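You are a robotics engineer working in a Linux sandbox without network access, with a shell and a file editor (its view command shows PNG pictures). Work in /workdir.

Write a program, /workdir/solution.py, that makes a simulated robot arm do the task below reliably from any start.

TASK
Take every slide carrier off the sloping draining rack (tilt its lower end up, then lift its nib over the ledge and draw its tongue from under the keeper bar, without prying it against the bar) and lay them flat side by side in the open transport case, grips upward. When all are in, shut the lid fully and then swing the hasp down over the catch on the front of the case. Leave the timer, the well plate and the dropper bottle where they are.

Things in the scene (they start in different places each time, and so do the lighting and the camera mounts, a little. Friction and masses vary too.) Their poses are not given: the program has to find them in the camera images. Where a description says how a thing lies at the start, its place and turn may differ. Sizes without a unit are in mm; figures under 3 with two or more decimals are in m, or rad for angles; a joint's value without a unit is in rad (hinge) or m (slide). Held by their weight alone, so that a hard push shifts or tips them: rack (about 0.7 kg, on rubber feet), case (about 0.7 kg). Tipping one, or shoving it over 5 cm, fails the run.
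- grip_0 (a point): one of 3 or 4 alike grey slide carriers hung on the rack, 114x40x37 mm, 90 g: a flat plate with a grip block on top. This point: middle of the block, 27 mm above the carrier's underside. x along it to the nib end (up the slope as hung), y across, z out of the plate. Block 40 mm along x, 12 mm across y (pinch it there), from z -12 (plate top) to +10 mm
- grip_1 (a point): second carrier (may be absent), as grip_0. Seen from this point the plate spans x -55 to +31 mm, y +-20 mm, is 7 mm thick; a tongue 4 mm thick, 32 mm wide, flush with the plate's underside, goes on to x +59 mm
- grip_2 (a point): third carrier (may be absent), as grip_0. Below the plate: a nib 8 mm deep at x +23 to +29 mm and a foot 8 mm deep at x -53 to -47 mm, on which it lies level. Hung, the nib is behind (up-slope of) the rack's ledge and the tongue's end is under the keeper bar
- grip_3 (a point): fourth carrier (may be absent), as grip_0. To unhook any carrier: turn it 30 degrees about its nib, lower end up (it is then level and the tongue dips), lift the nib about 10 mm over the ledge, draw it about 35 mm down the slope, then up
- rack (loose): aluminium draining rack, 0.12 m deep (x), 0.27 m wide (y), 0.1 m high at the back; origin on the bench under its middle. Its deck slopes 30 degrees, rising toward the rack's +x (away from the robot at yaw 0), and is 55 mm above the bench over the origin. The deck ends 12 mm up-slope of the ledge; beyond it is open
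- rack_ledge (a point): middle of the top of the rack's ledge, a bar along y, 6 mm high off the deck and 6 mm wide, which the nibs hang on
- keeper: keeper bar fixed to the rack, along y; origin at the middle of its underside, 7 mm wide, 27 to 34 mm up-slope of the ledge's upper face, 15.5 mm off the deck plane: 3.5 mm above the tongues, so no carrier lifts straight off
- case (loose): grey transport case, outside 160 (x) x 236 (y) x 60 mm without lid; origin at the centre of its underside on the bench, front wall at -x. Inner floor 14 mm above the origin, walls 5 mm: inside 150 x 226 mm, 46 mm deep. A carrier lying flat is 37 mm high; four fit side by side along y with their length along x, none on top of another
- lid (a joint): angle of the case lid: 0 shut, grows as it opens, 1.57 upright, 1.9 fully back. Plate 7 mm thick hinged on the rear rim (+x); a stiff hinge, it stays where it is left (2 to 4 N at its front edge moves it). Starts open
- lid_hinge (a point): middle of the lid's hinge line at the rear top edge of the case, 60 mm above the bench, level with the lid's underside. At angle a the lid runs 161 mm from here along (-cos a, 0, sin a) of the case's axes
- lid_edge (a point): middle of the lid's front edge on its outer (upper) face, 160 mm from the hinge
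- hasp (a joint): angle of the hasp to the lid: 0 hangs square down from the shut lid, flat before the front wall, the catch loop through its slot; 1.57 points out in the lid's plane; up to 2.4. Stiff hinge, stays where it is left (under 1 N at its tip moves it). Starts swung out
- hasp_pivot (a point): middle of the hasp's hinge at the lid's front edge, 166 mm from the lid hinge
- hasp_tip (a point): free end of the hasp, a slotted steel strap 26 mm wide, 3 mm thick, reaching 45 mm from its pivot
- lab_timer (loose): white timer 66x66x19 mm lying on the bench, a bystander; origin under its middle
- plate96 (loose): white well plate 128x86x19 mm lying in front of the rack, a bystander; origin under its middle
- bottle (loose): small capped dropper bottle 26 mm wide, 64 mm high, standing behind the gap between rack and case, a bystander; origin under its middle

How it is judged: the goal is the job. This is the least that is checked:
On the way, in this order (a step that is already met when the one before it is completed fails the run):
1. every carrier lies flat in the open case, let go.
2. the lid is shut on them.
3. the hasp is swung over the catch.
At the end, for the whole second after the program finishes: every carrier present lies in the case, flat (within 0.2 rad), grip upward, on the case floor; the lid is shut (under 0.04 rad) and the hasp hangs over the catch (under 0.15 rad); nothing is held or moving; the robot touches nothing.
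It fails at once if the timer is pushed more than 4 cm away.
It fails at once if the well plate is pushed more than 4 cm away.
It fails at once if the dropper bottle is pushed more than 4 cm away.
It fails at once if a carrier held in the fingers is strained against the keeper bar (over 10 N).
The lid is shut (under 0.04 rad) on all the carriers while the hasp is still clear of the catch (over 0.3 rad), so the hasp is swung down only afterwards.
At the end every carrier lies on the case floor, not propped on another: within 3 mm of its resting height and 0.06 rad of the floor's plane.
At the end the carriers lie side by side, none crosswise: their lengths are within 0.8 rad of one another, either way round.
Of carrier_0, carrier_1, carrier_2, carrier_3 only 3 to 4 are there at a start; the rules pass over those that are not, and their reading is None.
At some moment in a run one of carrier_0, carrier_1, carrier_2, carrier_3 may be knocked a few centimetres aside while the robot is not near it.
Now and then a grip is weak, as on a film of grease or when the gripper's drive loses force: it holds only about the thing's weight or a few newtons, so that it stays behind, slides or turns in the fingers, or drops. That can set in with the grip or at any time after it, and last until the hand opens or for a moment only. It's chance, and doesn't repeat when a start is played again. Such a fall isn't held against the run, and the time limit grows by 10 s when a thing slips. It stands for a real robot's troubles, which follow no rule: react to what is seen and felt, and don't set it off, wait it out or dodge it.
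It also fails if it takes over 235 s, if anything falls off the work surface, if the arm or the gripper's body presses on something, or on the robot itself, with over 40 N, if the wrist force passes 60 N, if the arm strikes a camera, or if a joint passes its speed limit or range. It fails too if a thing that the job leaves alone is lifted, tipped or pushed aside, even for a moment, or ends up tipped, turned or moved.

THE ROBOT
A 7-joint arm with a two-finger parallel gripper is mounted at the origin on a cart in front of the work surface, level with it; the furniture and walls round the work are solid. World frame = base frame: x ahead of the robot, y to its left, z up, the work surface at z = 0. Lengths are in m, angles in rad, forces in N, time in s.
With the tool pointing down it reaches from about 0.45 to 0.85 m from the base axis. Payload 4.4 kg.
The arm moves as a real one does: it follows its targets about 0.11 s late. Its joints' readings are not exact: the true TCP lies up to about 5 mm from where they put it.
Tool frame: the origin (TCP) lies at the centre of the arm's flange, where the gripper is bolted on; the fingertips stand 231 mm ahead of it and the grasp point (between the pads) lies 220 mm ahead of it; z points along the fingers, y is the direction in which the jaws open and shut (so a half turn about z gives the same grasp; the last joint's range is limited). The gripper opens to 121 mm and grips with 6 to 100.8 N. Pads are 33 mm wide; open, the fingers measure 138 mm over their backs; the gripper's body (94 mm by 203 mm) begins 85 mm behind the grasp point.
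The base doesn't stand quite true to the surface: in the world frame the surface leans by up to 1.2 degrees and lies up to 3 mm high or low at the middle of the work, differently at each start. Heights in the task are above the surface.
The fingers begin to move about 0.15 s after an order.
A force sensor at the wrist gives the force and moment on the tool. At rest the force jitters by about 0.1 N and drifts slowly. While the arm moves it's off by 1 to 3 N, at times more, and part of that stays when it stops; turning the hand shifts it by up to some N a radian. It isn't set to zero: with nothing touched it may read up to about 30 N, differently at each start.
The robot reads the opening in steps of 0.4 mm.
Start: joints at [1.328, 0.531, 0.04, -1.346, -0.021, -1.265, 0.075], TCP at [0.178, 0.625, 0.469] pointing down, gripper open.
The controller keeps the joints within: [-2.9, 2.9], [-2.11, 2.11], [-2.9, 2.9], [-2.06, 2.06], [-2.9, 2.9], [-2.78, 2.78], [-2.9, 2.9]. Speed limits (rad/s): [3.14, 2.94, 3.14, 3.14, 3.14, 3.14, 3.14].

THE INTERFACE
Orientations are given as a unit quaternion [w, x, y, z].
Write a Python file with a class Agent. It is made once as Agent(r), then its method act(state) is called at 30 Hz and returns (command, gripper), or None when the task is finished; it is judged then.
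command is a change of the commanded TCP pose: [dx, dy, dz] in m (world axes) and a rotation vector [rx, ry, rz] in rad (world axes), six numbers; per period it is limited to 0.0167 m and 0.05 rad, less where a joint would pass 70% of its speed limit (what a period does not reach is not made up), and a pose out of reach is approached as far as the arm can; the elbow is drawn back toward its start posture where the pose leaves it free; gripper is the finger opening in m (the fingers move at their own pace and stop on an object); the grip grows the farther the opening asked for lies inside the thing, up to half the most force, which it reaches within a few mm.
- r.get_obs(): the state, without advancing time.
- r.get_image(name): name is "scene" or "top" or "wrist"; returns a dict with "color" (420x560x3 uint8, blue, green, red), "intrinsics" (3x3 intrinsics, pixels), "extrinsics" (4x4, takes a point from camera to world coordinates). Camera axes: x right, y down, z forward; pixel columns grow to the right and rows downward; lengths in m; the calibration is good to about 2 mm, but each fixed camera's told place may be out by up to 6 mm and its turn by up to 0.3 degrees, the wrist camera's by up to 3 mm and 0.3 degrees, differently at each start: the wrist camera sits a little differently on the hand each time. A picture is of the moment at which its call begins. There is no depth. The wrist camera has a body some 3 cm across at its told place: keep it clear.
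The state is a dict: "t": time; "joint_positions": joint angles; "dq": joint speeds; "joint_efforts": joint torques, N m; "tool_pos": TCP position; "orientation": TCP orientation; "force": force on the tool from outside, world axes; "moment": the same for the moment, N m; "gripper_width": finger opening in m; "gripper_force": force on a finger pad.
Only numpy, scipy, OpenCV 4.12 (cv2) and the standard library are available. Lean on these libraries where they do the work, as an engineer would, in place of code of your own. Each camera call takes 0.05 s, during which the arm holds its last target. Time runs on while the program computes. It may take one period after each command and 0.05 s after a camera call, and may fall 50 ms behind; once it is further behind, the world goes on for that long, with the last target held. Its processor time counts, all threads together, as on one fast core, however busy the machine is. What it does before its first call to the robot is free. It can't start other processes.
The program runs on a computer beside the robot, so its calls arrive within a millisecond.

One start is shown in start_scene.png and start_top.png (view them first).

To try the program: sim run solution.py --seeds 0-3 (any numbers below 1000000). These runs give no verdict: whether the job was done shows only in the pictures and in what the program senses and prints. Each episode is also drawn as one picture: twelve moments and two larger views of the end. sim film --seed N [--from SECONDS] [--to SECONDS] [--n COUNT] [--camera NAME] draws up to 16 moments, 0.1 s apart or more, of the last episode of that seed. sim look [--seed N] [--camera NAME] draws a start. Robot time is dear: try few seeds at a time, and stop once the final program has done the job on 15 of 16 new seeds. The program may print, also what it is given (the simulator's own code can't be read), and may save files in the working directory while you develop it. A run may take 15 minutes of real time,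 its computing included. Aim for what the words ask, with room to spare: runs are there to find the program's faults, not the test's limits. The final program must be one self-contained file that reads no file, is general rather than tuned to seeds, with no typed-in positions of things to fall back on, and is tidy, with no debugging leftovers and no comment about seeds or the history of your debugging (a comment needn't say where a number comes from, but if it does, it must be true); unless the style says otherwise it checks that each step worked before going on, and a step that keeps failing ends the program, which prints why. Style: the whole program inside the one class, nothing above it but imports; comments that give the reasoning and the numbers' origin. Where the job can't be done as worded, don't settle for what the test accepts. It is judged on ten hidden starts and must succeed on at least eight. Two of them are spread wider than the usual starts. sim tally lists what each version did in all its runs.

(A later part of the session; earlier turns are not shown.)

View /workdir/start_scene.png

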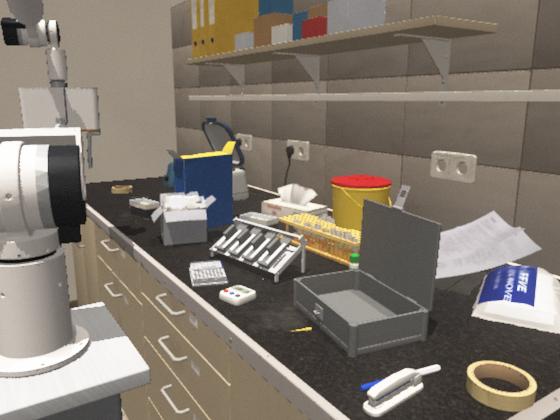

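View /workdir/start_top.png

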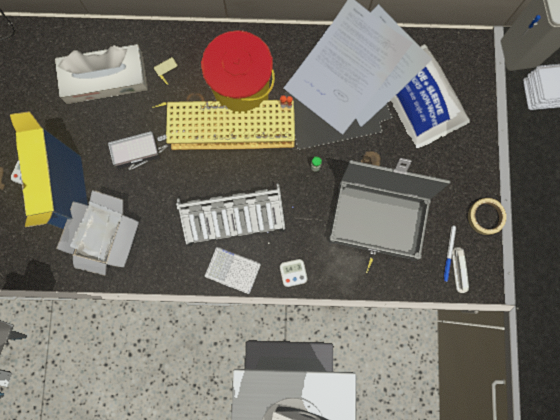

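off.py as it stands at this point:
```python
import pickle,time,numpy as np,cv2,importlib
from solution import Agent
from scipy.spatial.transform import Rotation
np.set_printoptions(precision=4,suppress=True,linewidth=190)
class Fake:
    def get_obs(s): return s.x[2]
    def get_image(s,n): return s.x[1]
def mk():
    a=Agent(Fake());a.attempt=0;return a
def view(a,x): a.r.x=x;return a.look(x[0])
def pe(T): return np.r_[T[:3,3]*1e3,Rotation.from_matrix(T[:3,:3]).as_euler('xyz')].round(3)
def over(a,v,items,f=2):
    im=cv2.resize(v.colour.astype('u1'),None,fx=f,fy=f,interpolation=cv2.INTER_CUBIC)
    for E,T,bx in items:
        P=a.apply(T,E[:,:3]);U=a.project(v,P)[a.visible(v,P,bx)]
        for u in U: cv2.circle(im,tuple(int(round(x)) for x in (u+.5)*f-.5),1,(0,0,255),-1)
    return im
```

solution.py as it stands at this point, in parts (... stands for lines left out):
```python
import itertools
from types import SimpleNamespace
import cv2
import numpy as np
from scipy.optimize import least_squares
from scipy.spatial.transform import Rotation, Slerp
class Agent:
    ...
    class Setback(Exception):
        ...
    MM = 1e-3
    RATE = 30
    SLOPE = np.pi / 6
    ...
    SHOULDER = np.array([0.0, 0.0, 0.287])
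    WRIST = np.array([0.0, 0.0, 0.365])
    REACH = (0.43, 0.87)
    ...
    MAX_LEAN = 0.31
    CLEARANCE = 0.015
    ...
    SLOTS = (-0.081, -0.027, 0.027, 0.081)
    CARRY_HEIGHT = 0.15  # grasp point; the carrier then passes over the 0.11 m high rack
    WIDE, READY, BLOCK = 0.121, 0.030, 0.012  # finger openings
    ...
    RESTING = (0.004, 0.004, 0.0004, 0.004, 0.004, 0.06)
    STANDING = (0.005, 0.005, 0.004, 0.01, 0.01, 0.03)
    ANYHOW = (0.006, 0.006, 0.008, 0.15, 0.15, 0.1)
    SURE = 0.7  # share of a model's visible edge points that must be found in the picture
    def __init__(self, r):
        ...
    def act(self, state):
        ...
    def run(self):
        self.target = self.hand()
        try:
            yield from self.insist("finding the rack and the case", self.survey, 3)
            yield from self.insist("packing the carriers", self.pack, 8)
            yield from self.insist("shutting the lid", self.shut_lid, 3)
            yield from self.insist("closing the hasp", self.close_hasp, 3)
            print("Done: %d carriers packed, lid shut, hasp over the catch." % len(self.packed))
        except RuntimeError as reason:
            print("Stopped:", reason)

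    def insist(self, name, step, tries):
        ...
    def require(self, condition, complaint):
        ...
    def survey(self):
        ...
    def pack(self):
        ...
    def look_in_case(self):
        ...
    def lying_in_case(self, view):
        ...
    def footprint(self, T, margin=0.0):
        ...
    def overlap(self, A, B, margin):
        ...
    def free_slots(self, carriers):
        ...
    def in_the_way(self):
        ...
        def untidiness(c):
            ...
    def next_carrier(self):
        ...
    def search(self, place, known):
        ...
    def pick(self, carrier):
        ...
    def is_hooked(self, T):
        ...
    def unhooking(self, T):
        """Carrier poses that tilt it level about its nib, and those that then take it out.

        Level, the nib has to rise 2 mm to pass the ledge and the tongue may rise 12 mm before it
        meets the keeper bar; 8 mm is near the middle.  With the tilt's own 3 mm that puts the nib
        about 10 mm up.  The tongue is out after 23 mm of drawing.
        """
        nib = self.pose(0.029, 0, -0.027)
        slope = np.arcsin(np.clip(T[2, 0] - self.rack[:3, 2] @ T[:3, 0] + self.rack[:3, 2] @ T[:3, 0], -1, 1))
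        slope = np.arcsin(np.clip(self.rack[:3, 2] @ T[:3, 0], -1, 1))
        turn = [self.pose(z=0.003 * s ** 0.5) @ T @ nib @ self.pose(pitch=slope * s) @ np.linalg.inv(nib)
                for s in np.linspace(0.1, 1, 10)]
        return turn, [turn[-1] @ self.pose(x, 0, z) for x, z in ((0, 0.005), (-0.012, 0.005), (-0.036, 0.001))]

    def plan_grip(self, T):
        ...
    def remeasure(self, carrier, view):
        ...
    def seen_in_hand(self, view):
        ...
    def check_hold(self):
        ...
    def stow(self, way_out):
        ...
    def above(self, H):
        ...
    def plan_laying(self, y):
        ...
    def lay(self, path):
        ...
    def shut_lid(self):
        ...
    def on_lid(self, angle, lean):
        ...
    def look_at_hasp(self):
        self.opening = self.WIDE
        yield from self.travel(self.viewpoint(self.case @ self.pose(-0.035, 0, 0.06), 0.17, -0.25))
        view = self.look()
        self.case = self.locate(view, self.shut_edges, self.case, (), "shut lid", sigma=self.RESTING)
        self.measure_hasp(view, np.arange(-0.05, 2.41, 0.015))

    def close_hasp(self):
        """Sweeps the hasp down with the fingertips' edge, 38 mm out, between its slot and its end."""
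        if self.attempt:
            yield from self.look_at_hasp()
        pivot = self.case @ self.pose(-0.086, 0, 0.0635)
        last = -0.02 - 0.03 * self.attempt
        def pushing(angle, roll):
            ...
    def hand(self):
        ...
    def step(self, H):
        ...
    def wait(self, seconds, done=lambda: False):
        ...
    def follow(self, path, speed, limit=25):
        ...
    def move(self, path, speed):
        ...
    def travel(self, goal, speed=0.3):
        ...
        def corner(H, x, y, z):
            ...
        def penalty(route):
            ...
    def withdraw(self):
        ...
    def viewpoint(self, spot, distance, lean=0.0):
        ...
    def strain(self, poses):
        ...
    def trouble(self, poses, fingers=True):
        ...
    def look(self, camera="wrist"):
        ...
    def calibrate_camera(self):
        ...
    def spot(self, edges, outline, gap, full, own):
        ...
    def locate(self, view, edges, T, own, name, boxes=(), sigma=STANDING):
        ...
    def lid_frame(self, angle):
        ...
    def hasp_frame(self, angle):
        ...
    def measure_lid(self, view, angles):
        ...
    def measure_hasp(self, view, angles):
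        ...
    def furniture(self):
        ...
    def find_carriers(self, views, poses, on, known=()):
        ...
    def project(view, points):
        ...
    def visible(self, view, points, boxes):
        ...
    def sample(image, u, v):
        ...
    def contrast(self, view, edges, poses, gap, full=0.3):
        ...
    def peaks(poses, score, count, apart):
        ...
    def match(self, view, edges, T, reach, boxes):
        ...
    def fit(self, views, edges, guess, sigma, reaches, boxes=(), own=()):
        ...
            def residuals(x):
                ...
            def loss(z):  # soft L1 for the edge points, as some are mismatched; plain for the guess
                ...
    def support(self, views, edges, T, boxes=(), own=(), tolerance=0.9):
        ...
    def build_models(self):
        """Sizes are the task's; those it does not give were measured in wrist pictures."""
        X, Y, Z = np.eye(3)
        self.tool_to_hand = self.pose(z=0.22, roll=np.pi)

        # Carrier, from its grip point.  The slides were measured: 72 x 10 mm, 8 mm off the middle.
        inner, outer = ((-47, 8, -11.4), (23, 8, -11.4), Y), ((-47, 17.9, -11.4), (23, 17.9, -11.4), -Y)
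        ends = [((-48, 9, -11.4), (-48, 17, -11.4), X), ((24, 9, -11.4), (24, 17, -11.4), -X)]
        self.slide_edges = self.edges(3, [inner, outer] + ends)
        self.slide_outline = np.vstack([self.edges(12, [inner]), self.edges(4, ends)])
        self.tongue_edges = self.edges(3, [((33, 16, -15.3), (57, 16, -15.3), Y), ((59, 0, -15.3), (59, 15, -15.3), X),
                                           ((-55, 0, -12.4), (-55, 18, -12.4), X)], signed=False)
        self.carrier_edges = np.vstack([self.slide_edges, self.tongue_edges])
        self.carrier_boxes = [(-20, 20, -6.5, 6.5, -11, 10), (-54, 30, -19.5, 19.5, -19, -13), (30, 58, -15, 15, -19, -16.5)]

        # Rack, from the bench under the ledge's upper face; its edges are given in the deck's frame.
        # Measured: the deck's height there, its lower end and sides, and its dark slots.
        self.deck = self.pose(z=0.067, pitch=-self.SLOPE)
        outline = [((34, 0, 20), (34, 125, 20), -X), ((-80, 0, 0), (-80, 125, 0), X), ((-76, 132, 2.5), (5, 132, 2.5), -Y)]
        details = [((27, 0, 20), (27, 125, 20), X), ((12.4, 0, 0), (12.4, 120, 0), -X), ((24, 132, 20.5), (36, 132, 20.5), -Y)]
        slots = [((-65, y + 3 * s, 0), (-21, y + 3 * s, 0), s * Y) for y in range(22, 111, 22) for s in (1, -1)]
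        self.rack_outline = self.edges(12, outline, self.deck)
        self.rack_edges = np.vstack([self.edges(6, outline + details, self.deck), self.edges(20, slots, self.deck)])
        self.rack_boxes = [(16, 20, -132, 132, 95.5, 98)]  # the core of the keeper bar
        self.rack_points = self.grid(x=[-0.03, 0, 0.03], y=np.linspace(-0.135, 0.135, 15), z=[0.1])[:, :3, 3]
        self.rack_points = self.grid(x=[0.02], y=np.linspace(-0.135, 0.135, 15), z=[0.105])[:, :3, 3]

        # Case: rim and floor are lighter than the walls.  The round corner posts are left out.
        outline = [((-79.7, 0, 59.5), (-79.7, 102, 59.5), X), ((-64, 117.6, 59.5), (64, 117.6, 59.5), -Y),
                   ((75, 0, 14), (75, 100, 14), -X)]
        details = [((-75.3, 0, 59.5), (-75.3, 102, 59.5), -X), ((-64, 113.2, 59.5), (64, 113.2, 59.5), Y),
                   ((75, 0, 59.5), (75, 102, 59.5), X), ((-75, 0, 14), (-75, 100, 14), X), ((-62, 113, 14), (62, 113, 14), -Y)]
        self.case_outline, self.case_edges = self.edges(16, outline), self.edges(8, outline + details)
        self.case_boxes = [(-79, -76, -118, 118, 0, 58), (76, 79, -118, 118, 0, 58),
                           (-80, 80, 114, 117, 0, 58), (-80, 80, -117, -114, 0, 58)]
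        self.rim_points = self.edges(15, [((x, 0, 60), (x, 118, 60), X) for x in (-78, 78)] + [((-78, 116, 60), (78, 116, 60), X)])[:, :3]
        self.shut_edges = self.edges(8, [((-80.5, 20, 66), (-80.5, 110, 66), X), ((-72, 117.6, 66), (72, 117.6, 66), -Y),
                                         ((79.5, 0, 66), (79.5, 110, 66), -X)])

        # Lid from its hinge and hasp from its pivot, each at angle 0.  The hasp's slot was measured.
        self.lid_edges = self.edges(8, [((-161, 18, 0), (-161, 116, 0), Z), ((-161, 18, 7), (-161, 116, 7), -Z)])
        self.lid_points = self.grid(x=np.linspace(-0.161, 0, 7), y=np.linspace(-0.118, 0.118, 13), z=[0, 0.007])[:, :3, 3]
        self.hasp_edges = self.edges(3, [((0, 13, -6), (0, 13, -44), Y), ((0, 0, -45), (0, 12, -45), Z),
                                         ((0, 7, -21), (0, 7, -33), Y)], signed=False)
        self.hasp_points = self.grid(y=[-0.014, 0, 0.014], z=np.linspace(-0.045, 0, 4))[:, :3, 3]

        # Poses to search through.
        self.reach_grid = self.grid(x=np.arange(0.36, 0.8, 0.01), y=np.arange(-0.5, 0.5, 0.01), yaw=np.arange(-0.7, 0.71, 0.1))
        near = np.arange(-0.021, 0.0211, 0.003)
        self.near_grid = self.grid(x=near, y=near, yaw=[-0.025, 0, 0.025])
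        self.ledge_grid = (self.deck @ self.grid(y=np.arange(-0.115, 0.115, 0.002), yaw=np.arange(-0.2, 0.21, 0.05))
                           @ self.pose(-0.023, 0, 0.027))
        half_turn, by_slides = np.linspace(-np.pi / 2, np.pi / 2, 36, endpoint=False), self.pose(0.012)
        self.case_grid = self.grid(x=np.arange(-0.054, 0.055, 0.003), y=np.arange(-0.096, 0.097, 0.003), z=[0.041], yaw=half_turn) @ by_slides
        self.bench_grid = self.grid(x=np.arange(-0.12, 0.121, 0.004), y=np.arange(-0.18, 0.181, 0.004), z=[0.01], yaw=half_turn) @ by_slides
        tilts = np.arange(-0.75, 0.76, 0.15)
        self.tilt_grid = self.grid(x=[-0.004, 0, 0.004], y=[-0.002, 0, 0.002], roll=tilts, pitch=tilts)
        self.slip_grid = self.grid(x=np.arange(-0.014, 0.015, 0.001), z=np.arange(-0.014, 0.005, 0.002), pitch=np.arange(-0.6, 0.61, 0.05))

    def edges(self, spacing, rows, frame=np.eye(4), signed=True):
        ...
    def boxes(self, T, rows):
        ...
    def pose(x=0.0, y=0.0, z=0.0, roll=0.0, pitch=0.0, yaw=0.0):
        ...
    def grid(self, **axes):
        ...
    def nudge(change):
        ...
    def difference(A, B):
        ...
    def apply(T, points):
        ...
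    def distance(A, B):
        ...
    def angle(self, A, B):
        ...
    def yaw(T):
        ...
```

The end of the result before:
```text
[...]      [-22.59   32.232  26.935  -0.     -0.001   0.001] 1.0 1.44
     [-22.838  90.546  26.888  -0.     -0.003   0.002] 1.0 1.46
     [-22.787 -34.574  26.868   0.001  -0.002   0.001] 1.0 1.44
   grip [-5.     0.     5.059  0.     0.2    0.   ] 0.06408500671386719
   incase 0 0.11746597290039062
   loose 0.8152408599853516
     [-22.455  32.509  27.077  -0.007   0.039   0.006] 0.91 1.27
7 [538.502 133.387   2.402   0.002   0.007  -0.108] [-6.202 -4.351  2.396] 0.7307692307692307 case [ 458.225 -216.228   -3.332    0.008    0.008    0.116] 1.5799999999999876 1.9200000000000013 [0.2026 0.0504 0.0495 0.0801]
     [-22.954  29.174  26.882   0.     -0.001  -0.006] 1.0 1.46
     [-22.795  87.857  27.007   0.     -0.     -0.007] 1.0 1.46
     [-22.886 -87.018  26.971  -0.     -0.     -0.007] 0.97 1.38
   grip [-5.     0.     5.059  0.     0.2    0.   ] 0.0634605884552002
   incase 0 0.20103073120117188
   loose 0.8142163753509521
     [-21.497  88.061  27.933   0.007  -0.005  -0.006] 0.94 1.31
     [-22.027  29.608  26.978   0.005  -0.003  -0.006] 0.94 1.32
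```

```bash
cd /workdir; python3 - <<'E'
s=open('solution.py').read()
s=s.replace("""        slope = np.arcsin(np.clip(T[2, 0] - self.rack[:3, 2] @ T[:3, 0] + self.rack[:3, 2] @ T[:3, 0], -1, 1))\n""","")
s=s.replace("""        self.rack_points = self.grid(x=[-0.03, 0, 0.03], y=np.linspace(-0.135, 0.135, 15), z=[0.1])[:, :3, 3]\n""","")
open('solution.py','w').write(s)
E
cat > devtail.py <<'E'

import pickle, traceback
np.set_printoptions(precision=3,suppress=True,linewidth=190)
Base=Agent
def pe(T): return np.r_[T[:3,3]*1e3,Rotation.from_matrix(T[:3,:3]).as_euler('xyz')].round(3)
class Agent(Base):
    def __init__(s,r):
        s.log=[];s.ims=[];s.depth=0
        class Rec:
            def get_obs(_): s._o=r.get_obs();return s._o
            def get_image(_,n):
                im=r.get_image(n)
                import sys
                f=sys._getframe(2)
                s.ims.append((n,im,s._o,f.f_code.co_name,{k:getattr(s,k,None) for k in ('rack','case','lid','hasp','held','mount_fix')}));return im
        super().__init__(Rec())
    def act(s,st):
        s.log.append((dict(st),getattr(s,'target',None),s.opening))
        try: c=super().act(st)
        except Exception: traceback.print_exc();print(traceback.format_exc());c=None
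        if c is None:
            name='d/r_%d.pkl'%int(abs(s.ims[0][1]['extrinsics'][0,3])*1e6);print(name,'t=%.1f'%st['t'])
            pickle.dump((s.log,s.ims),open(name,'wb'))
        return c
    def say(s,*a):
        if VERBOSE: print('%.1f'%s.state['t'],*a)
    def follow(s,path,speed,limit=25):
        import sys
        who=sys._getframe(1).f_code.co_name;i=len(s.log);f0=s.state['force'].copy()
        r=yield from super().follow(path,speed,limit)
        F=np.array([l[0]['force']-f0 for l in s.log[i:]]);k=np.linalg.norm(F,axis=1).argmax()
        if (who!='move' and VERBOSE>1) or (r and limit>2.6 and who not in('shut_lid','close_hasp')) or who in('shut_lid','close_hasp') and VERBOSE>1: s.say('  follow',who,'lim',limit,'STOP' if r else '','peak',F[k].round(1),'left %.1f'%(s.distance(s.hand(),path[-1])*1e3),'grip %.1f %.1f'%(s.state['gripper_width']*1e3,s.state['gripper_force']))
        return r
    def survey(s):
        yield from super().survey();s.say('rack',pe(s.rack),'case',pe(s.case),'lid %.2f hasp %.2f'%(s.lid,s.hasp))
    def find_carriers(s,views,poses,on,known=()):
        r=super().find_carriers(views,poses,on,known)
        F=np.linalg.inv(s.case if on=='case' else s.rack@s.deck if on=='rack' else np.eye(4))
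        s.say('found',on,' | '.join('%s %.2f %.2f'%((pe(F@c.T)[[0,1,5]] if on!='loose' else pe(c.T)),c.slides,c.score) for c in r));return r
    def remeasure(s,c,v):
        T=super().remeasure(c,v)
        if VERBOSE>1: s.say('remeasure',pe(np.linalg.inv(c.T)@T))
        return T
    def seen_in_hand(s,v):
        h=s.held;r=super().seen_in_hand(v)
        if VERBOSE>1 or s.distance(h,r)>.002 or s.angle(h,r)>.06: s.say('inhand',pe(h),pe(np.linalg.inv(h)@r),'sup %.2f'%s.support([v],s.carrier_edges,v.hand@r,(),s.carrier_boxes,1.5))
        return r
    def lay(s,path):
        s.say('lay',pe(np.linalg.inv(s.case)@path[-1]),'trouble %.2f'%s.trouble(path),'held',pe(s.held))
        return (yield from super().lay(path))
    def measure_hasp(s,v,a):
        super().measure_hasp(v,a);s.say('hasp %.2f'%s.hasp,'case',pe(s.case))
E
cat > dev.sh <<'E'
#!/bin/bash
# usage: dev.sh seeds verbosity [extra]
(cat solution.py; echo "VERBOSE=${2:-1}"; cat devtail.py $3) > dev.py
sim run dev.py --seeds $1
E
chmod +x dev.sh; ./dev.sh 1 2
```

```text
seed 1: ran (131.3 s, 5.55 s of it while the program computed)
  peaks (forces smoothed over 0.04 s; joint_speed as a share of its limit): {'wrist_N': 13.37, 'joint_speed': 0.35}
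  printed:
    3.9 hasp 1.50 case [ 543.113 -208.009   -1.036    0.002    0.01    -0.031]
    3.9 rack [598.599 154.381   0.007   0.      0.      0.027] case [ 543.113 -208.009   -1.036    0.002    0.01    -0.031] lid 1.61 hasp 1.50
    5.6 found case 
    7.7 found rack [-22.942 -30.585  -0.002] 0.96 1.40 | [-22.941  28.701  -0.002] 0.98 1.45 | [-22.931 -92.038  -0.003] 0.97 1.40
    9.5 remeasure [ 0.217  1.277  0.071 -0.002  0.002  0.001]
    11.2   follow pick lim 6  peak [-0.2 -0.1  1.1] left 0.1 grip 29.9 0.0
    12.1 inhand [ 5.599 -0.066 -4.158  0.    -0.199  0.   ] [ 0.634  0.121 -0.031  0.     0.001  0.001] sup 0.93
    14.3   follow pick lim 6  peak [2.2 0.6 1.7] left 0.5 grip 11.7 50.4
    14.5 inhand [ 6.227  0.055 -4.063 -0.    -0.198  0.001] [-0.151  0.013 -0.123 -0.     0.002 -0.002] sup 0.93
    16.5   follow pick lim 4.5  peak [ 1.2 -0.2  0.7] left 0.5 grip 11.7 50.4
    17.3   follow pick lim 7  peak [-0.1  0.1 -1.4] left 1.0 grip 11.7 50.4
    19.8 inhand [ 6.227  0.055 -4.063 -0.    -0.198  0.001] [ 0.454 -0.015  0.108 -0.     0.001 -0.002] sup 0.96
    19.8 lay [-13.761 -81.042  46.099   0.     -0.025  -0.   ] trouble 0.00 held [ 6.651  0.041 -3.868  0.    -0.198 -0.   ]
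    21.2   follow lay lim 5  peak [ 0.9  0.7 -0.6] left 0.4 grip 11.7 50.4
    22.3   follow lay lim 2.5 STOP peak [ 0.   1.5 10.6] left 3.6 grip 11.7 50.4
    23.4   follow lay lim 15  peak [0.9 1.5 7.4] left 1.3 grip 11.7 32.4
    25.0   follow withdraw lim 25  peak [-0.8  0.2 -1.8] left 1.2 grip 29.9 0.0
    26.1 found case 
    28.8 found rack [-22.764 -30.945  -0.003] 0.96 1.41 | [-22.779  28.352   0.   ] 1.00 1.43
    32.7 found loose [ 531.204 -286.027   46.023   -0.145   -0.007   -0.027] 0.98 1.36
    35.1 remeasure [ 0.453 -0.138 -3.689 -0.04   0.053 -0.001]
    37.1   follow pick lim 6 STOP peak [-1.1  4.1 14.2] left 0.7 grip 29.9 7.0
    38.0 inhand [ 4.495  0.361 -3.434  0.001  0.001  0.   ] [ 3.363  0.915  4.381  0.016 -0.549 -0.029] sup 0.62
    38.4   follow pick lim 7 STOP peak [  2.1  -1.6 -10.5] left 98.1 grip 12.1 49.6
    38 s, packing the carriers: the carrier caught on something
    39.8   follow withdraw lim 25  peak [-1.1  0.2 -1.3] left 1.3 grip 29.9 0.0
    40.8 found case [-10.061 -77.7     0.003] 0.79 1.18
    43.5 found rack [-22.782 -10.391  -0.001] 0.97 1.40 | [-22.763  29.749  -0.   ] 1.00 1.43
    45.0 remeasure [ 0.585  0.521 -0.367  0.001 -0.002 -0.   ]
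    46.7   follow pick lim 6  peak [ 0.1  1.1 -0.2] left 0.1 grip 29.9 0.0
    47.6 inhand [ 5.435 -0.057 -3.928  0.    -0.174  0.   ] [0.48  0.124 0.035 0.    0.001 0.002] sup 0.92
    49.7   follow pick lim 6  peak [1.6 0.4 1.7] left 0.4 grip 11.7 50.4
    50.0 inhand [ 5.902  0.067 -3.81  -0.    -0.174  0.002] [-0.147  0.035 -0.056  0.     0.002 -0.002] sup 0.92
    51.9   follow pick lim 4.5  peak [ 0.6 -0.4  0.6] left 0.6 grip 11.7 50.4
    52.7   follow pick lim 7  peak [ 0.1 -0.2  1.4] left 1.0 grip 11.7 50.4
    55.2 inhand [ 5.902  0.067 -3.81  -0.    -0.174  0.002] [ 0.414  0.044  0.148 -0.    -0.001 -0.006] sup 1.00
    55.2 lay [-13.564 -27.132  45.628  -0.     -0.025  -0.   ] trouble 0.00 held [ 6.284  0.112 -3.592  0.001 -0.174 -0.004]
    56.6   follow lay lim 5  peak [ 0.3 -0.3  1.2] left 0.4 grip 11.7 50.4
    57.8   follow lay lim 2.5 STOP peak [ 0.4  1.7 13.4] left 3.0 grip 11.7 50.4
    58.8   follow lay lim 15  peak [-0.7  0.4  4.4] left 0.8 grip 11.7 32.6
    60.4   follow withdraw lim 25  peak [-0.6  0.  -1.6] left 1.2 grip 29.9 0.0
    61.4 found case [ -9.958 -77.684   0.004] 0.80 1.18 | [-10.303 -26.374   0.004] 0.90 1.18
    64.1 found rack [-22.731  30.128  -0.001] 1.00 1.44
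    65.3 remeasure [ 0.939  0.073 -0.334  0.001 -0.003 -0.002]
    67.2   follow pick lim 6  peak [-0.3  0.3  0.9] left 0.2 grip 29.9 0.0
    68.1 inhand [ 5.007 -0.209 -4.176 -0.    -0.173  0.   ] [0.379 0.261 0.042 0.    0.001 0.001] sup 0.92
    68.5   follow pick lim 6 STOP peak [ 3.6  0.5 -5. ] left 22.9 grip 11.7 50.4
    68.8 inhand [ 5.373  0.053 -4.069 -0.    -0.173  0.001] [-0.    -0.008  0.077  0.     0.     0.001] sup 0.89
    69.3   follow pick lim 4  peak [ 1.2 -0.6  0.7] left 0.8 grip 11.7 50.4
    69 s, packing the carriers: the carrier did not tilt with the fingers
    70.7   follow withdraw lim 25  peak [ 1.1 -0.  -1. ] left 1.5 grip 29.9 0.0
    73.2 found case [-10.19  -77.641   0.002] 0.73 1.11 | [-10.249 -26.362   0.004] 0.89 1.34
    75.9 found rack [-22.703  30.322  -0.   ] 0.98 1.44
    77.1 remeasure [ 0.928 -0.026 -0.389  0.001 -0.002 -0.002]
    78.9   follow pick lim 6  peak [-0.1 -0.5  0.9] left 0.4 grip 29.9 0.0
    79.8 inhand [ 5.016 -0.199 -4.185 -0.    -0.173  0.   ] [0.364 0.231 0.059 0.    0.    0.002] sup 0.92
    80.1   follow pick lim 6 STOP peak [ 3.4  0.9 -5. ] left 25.7 grip 11.7 50.4
    80.4 inhand [ 5.364  0.032 -4.065 -0.001 -0.173  0.003] [ 0.038  0.017  0.072  0.     0.    -0.   ] sup 0.92
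    80.8   follow pick lim 4  peak [-0.   0.6  1.5] left 0.9 grip 11.7 50.4
    81 s, packing the carriers: the carrier did not tilt with the fingers
    82.2   follow withdraw lim 25  peak [ 0.3  0.2 -1.6] left 1.5 grip 29.9 0.0
    84.6 found case [-10.164 -77.587   0.004] 0.76 1.14 | [-10.269 -26.065   0.014] 0.84 1.19
    87.3 found rack [-22.703  30.632  -0.   ] 0.99 1.46
    88.5 remeasure [ 0.943 -0.008 -0.396  0.    -0.002 -0.002]
    90.4   follow pick lim 6  peak [-0.2  0.5  0.5] left 0.4 grip 29.9 0.0
    91.3 inhand [ 5.015 -0.208 -4.186 -0.    -0.173  0.   ] [0.376 0.237 0.059 0.    0.    0.002] sup 0.92
    93.4   follow pick lim 6  peak [ 2.1  0.4 -5.6] left 0.9 grip 11.7 50.4
    93.6 inhand [ 5.376  0.028 -4.063 -0.    -0.173  0.002] [-0.082  0.022 -0.019  0.     0.001 -0.002] sup 0.92
    95.6   follow pick lim 4.5  peak [-0.9 -0.3 -0.2] left 0.5 grip 11.7 50.4
    96.4   follow pick lim 7  peak [ 0.4 -0.5 -1.4] left 1.0 grip 11.7 50.4
    98.8 inhand [ 5.376  0.028 -4.063 -0.    -0.173  0.002] [ 0.408  0.044  0.151 -0.    -0.001 -0.005] sup 1.00
    98.8 lay [-12.999  26.911  45.782  -0.     -0.025   0.   ] trouble 0.00 held [ 5.751  0.073 -3.844  0.    -0.174 -0.003]
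    100.2   follow lay lim 5  peak [0.2 0.1 1. ] left 0.3 grip 11.7 50.4
    101.4   follow lay lim 2.5 STOP peak [ 0.4  1.6 14.1] left 2.6 grip 11.7 50.4
    102.4   follow lay lim 15  peak [0.  0.7 5.2] left 0.8 grip 11.7 32.6
    104.0   follow withdraw lim 25  peak [-0.4  0.2 -1.6] left 1.2 grip 29.9 0.0
    105.0 found case [-34.186  28.127  -3.138] 0.91 1.13 | [ -9.914 -77.72    0.003] 0.92 1.26 | [-10.303 -26.381   0.004] 0.84 1.08
    107.7 found rack 
    109.6 found loose 
    114.5   follow shut_lid lim 6  peak [ 0.2 -0.4  1. ] left 0.3 grip 80.1 0.0
    118.1   follow shut_lid lim 18  peak [3.7 0.2 3.2] left 0.5 grip 80.1 0.6
    119.3   follow shut_lid lim 8 STOP peak [-1.8  1.1 13.6] left 5.0 grip 80.1 6.9
    120.2   follow shut_lid lim 25  peak [  1.5  -1.  -15.6] left 1.0 grip 80.1 0.0
    121.5 hasp 1.64 case [ 544.03  -207.651    1.722    0.003    0.023   -0.029]
    124.8   follow close_hasp lim 8  peak [-0.7 -0.7  0.6] left 0.4 grip 0.4 0.2
    127.1   follow close_hasp lim 3.5  peak [-0.3 -1.5 -0.2] left 0.4 grip 15.9 0.5
    128.8   follow close_hasp lim 25  peak [-0.3  0.9 -2.4] left 0.9 grip 15.9 0.0
    129.8 hasp 0.04 case [ 544.122 -207.216    2.852    0.002    0.017   -0.031]
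    Done: 3 carriers packed, lid shut, hasp over the catch.
    d/r_379639.pkl t=129.8
seed 1 drawn, picture: /workdir/pics/film_12_1.png
1 run
```

View /workdir/pics/film_12_1.png

```bash
cd /workdir; cat > sheet.py <<'E'
import sys,pickle,cv2,numpy as np
log,ims=pickle.load(open(sys.argv[1],'rb'))
t0,t1=(float(sys.argv[2]),float(sys.argv[3])) if len(sys.argv)>3 else (0,999)
sel=[x for x in ims if t0<=x[2]['t']<=t1 and (len(sys.argv)<5 or x[3] in sys.argv[4].split(','))][:18]
o=[]
for x in sel:
    im=x[1]['color'][:305].copy();cv2.putText(im,'%.1f %s'%(x[2]['t'],x[3]),(5,15),0,.5,(0,255,255));o.append(im)
while len(o)%3: o.append(o[0]*0)
cv2.imwrite('m.png',np.vstack([np.hstack(o[i:i+3]) for i in range(0,len(o),3)]))
E
cp d/r_379639.pkl d/run1.pkl; python3 sheet.py d/run1.pkl 3 46
```

View /workdir/m.png

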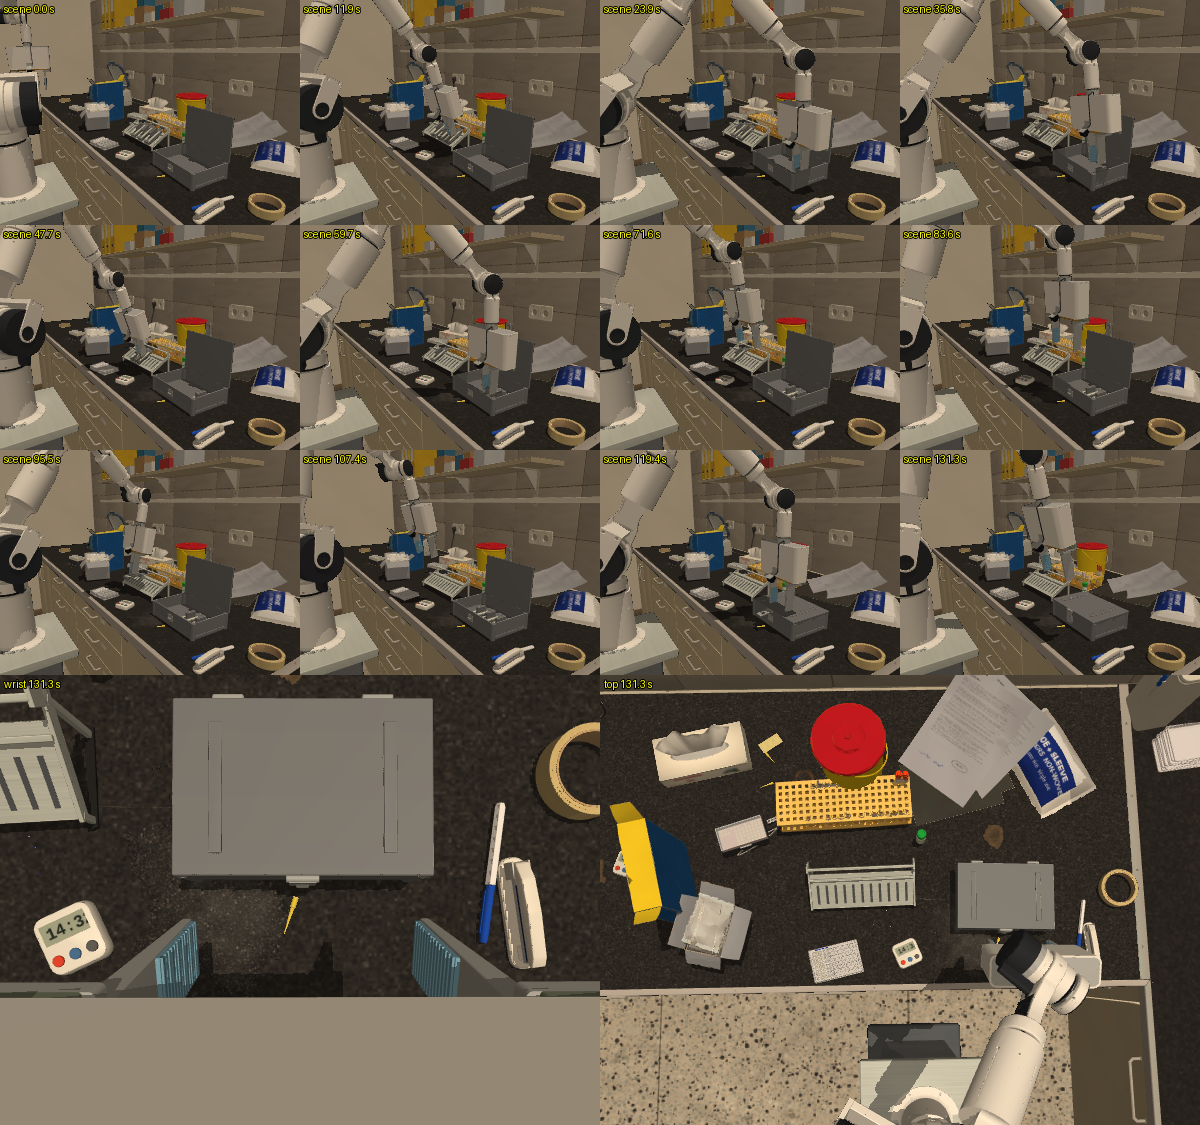

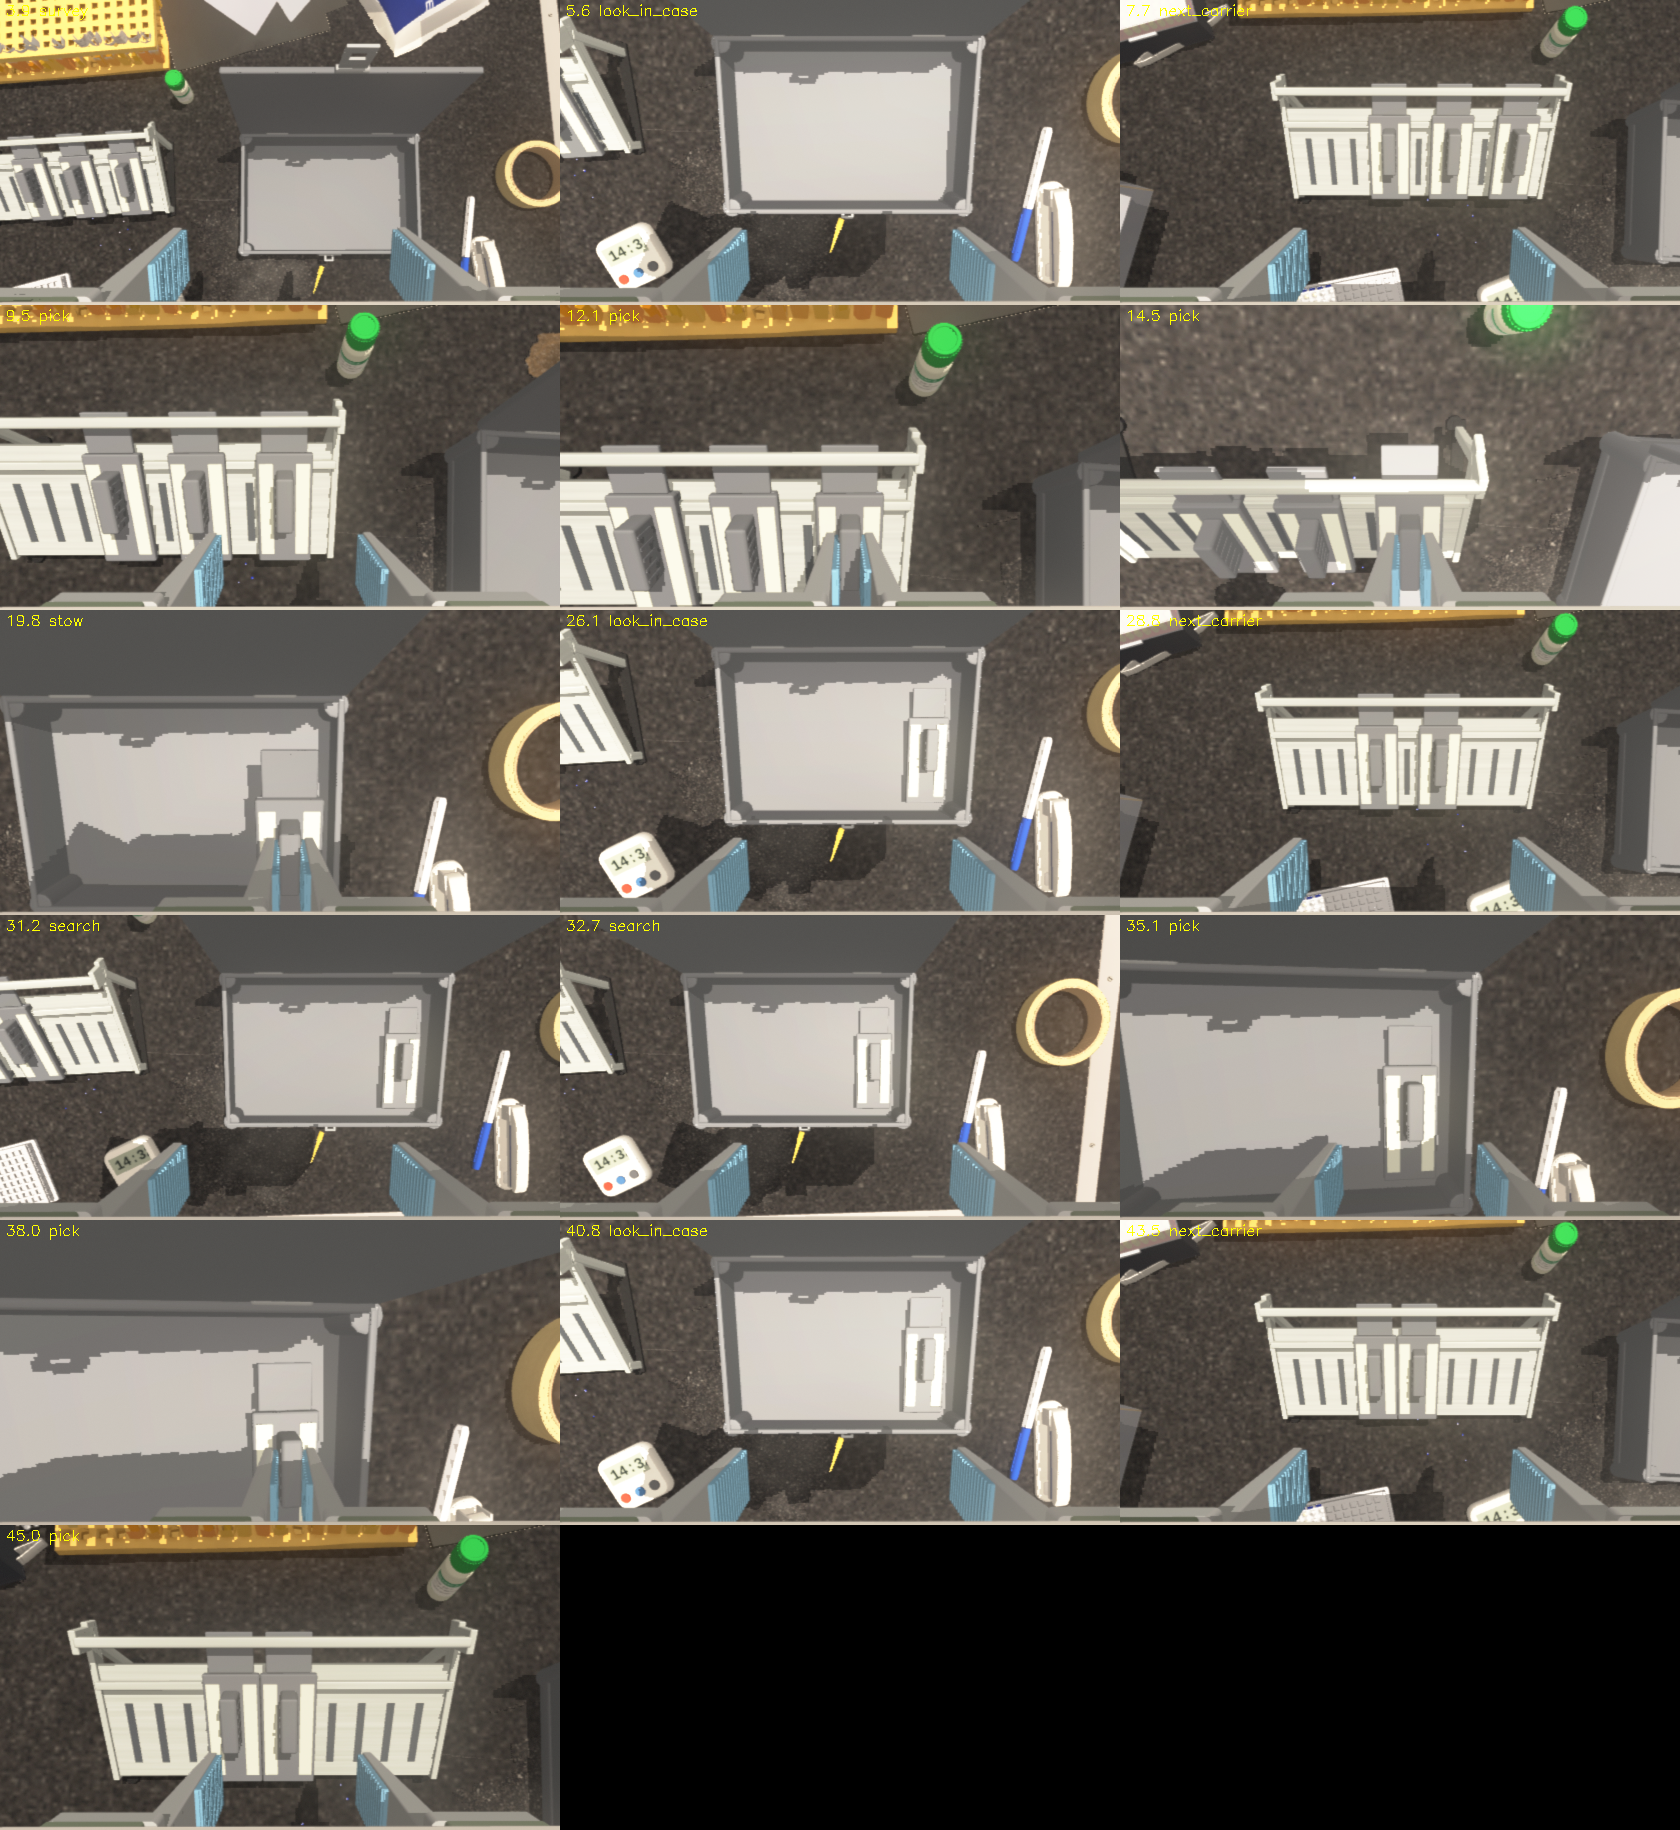

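```bash
cd /workdir; cat > t8.py <<'E'
from off import *
log,ims=pickle.load(open('d/run1.pkl','rb'))
for x in ims[1:20]:
    c=x[1]['color'].astype(float);print(x[3],round(x[2]['t'],1),'mean',c.mean().round(1),'top',c[:300].mean().round(1),'med',np.median(c),'body',c[380:400,270:290].mean((0,1)).round(),'lin',((c/255)**2.2).mean().round(3))
for i in range(8):
    S=pickle.load(open(f'd/sv{i}.pkl','rb'))[1]
    print(i,[(round(x[1]['color'].mean()),round(x[1]['color'][380:400,270:290].mean()),int(np.percentile(x[1]['color'][:300],97))) for x in S[2:]])
x=[x for x in ims if x[3]=='look_in_case'];c=x[1][1]['color']
print(c[140,340:395].T)
cv2.imwrite('m.png',cv2.resize(np.vstack([x[1][1]['color'][30:230,140:440],x[-1][1]['color'][30:230,140:440]]),None,fx=4,fy=4,interpolation=cv2.INTER_CUBIC))
F=np.array([l[0]['force'] for l in log]);t=np.array([l[0]['t'] for l in log])
for a,b in ((66,69),):
    for l in log[::2]:
        if a<l[0]['t']<b: print(round(l[0]['t'],2),l[0]['force'].round(1),round(l[0]['gripper_width']*1e3,1),round(l[0]['gripper_force'],1))
E
python3 t8.py
```

View /workdir/m.png

```text
calibrate_camera 0.1 mean 129.3 top 131.6 med 132.0 body [114. 125. 133.] lin 0.265
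survey 3.9 mean 141.5 top 113.9 med 138.0 body [196. 216. 225.] lin 0.353
look_in_case 5.6 mean 145.8 top 123.3 med 137.0 body [187. 205. 217.] lin 0.361
next_carrier 7.7 mean 134.5 top 105.0 med 112.0 body [193. 212. 223.] lin 0.328
pick 9.5 mean 144.2 top 117.2 med 154.0 body [197. 217. 226.] lin 0.37
pick 12.1 mean 141.1 top 112.8 med 146.0 body [197. 217. 226.] lin 0.359
pick 14.5 mean 147.8 top 121.8 med 121.0 body [199. 218. 226.] lin 0.365
stow 19.8 mean 134.6 top 112.2 med 117.0 body [176. 193. 205.] lin 0.298
look_in_case 26.1 mean 140.9 top 120.2 med 132.0 body [179. 196. 207.] lin 0.336
next_carrier 28.8 mean 134.2 top 105.5 med 112.0 body [191. 210. 221.] lin 0.326
search 31.2 mean 131.3 top 110.8 med 120.0 body [169. 185. 196.] lin 0.293
search 32.7 mean 136.8 top 114.9 med 124.0 body [177. 194. 206.] lin 0.32
pick 35.1 mean 134.2 top 116.7 med 130.0 body [164. 181. 192.] lin 0.291
pick 38.0 mean 135.5 top 116.5 med 117.0 body [169. 186. 197.] lin 0.295
look_in_case 40.8 mean 143.7 top 122.6 med 135.0 body [182. 200. 212.] lin 0.35
next_carrier 43.5 mean 133.6 top 105.3 med 110.0 body [189. 208. 220.] lin 0.322
pick 45.0 mean 129.8 top 104.2 med 128.0 body [179. 197. 209.] lin 0.304
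pick 47.6 mean 133.2 top 110.3 med 141.0 body [175. 193. 207.] lin 0.315
pick 50.0 mean 121.0 top 100.9 med 98.0 body [159. 174. 185.] lin 0.245
0 [(118, 134, 171), (125, 159, 244), (117, 175, 244), (111, 167, 248), (135, 194, 254), (119, 167, 248), (142, 207, 247), (126, 173, 197)]
1 [(129, 124, 212), (125, 149, 241), (132, 200, 246), (130, 193, 240), (132, 192, 241), (136, 195, 244), (149, 214, 246), (140, 211, 223)]
2 [(129, 156, 187), (125, 164, 244), (107, 158, 247), (128, 192, 254), (142, 207, 255), (130, 172, 253), (135, 183, 245), (122, 174, 233)]
3 [(131, 124, 207), (120, 140, 243), (121, 175, 248), (130, 182, 253), (141, 194, 254), (127, 156, 247), (136, 188, 246), (132, 176, 242)]
4 [(126, 114, 194), (118, 121, 245), (104, 137, 241), (102, 121, 240), (100, 123, 242), (126, 155, 254), (132, 179, 248), (127, 174, 219)]
5 [(136, 110, 221), (105, 97, 244), (96, 118, 243), (91, 97, 242), (91, 99, 242), (104, 109, 248), (123, 157, 246), (123, 145, 242)]
6 [(117, 112, 179), (123, 145, 243), (112, 168, 243), (108, 156, 243), (112, 163, 244), (124, 166, 248), (140, 200, 248), (124, 176, 230)]
7 [(118, 99, 195), (112, 120, 245), (117, 168, 253), (99, 131, 247), (124, 168, 253), (107, 131, 249), (126, 179, 247), (122, 167, 230)]
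[[206 206 202 166 138 135 132 137 175 224 251 254 254 254 254 254 254 254 236 175 144 134 120 114 115 139 155 180 204 211 210 209 209 209 207 207 207 197 219 250 254 254 254 254 254 244
  208 158 135 132 132 131 133 131 129]
 [217 216 213 175 148 145 141 146 185 235 254 255 255 255 255 255 255 255 249 196 155 143 130 124 126 149 166 191 214 220 220 220 219 219 218 218 217 208 233 254 255 255 255 255 255 252
  222 169 145 141 142 141 141 140 139]
 [222 221 219 180 153 150 146 150 192 240 255 255 255 255 255 255 255 255 251 202 161 148 134 128 131 155 171 197 220 224 225 225 224 224 223 222 222 216 237 255 255 255 255 255 255 253
  227 174 150 147 146 146 147 145 143]]
66.07 [-3.9 -6.4 -3.3] 30.2 0.0
66.13 [-4.2 -6.2 -3.3] 29.9 0.0
66.2 [-4.3 -5.8 -3.4] 29.9 0.0
66.27 [-4.2 -5.9 -3.4] 29.9 0.0
66.33 [-4.  -5.9 -2.6] 29.9 0.0
66.4 [-4.5 -5.7 -2.6] 29.9 0.0
66.47 [-4.4 -5.7 -2.8] 29.9 0.0
66.53 [-4.2 -5.7 -3. ] 29.9 0.0
66.6 [-4.4 -5.6 -3.1] 29.9 0.0
66.67 [-4.2 -6.1 -3.1] 29.9 0.0
66.73 [-4.4 -5.5 -3.1] 29.9 0.0
66.8 [-4.9 -5.6 -3.2] 29.9 0.0
66.87 [-4.7 -5.7 -3.3] 29.9 0.0
66.93 [-4.3 -6.2 -3.5] 29.9 0.0
67.0 [-4.6 -6.  -2.9] 29.9 0.0
67.07 [-4.6 -5.8 -3. ] 29.9 0.0
67.13 [-4.4 -6.  -3.1] 29.9 0.0
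67.2 [-4.4 -5.5 -3. ] 29.9 0.0
67.27 [-4.3 -5.8 -2.8] 29.9 0.0
67.33 [-4.4 -5.9 -3.1] 29.9 0.0
67.4 [-4.4 -5.7 -3.2] 29.9 0.0
67.47 [-4.3 -5.9 -3.1] 29.9 0.0
67.53 [-4.6 -5.7 -3.1] 29.5 0.0
67.6 [-4.6 -6.  -3. ] 22.3 0.0
67.67 [-4.3 -6.1 -3. ] 12.1 0.0
67.73 [-5.6 -6.  -1.3] 11.7 50.4
67.8 [-5.6 -6.2 -0.5] 11.7 50.4
67.87 [-5.9 -6.2  0.3] 11.7 50.4
67.93 [-5.7 -6.5  0.5] 11.7 50.4
68.0 [-6.2 -6.2  1. ] 11.7 50.4
68.07 [-6.  -6.2  1.3] 11.7 50.4
68.18 [-6.2 -6.2  2.5] 11.7 50.4
68.25 [-3.6 -5.5 -2.6] 11.7 50.4
68.32 [-2.8 -5.4 -2.3] 11.7 50.4
68.38 [-3.5 -6.   0.3] 11.7 50.4
68.45 [-2.4 -6.1 -2.8] 11.7 50.4
68.52 [-3.1 -5.6 -3.2] 11.7 50.4
68.58 [-6.7 -6.4  3.8] 11.7 50.4
68.65 [-7.4 -4.8  4. ] 11.7 50.4
68.72 [-1.8 -6.1 -3. ] 11.7 50.4
68.78 [-3.7 -6.3 -3.1] 11.7 50.4
68.9 [-4.1 -6.1 -3.5] 11.7 50.4
68.97 [-4.  -5.8 -3.4] 11.7 50.4
```

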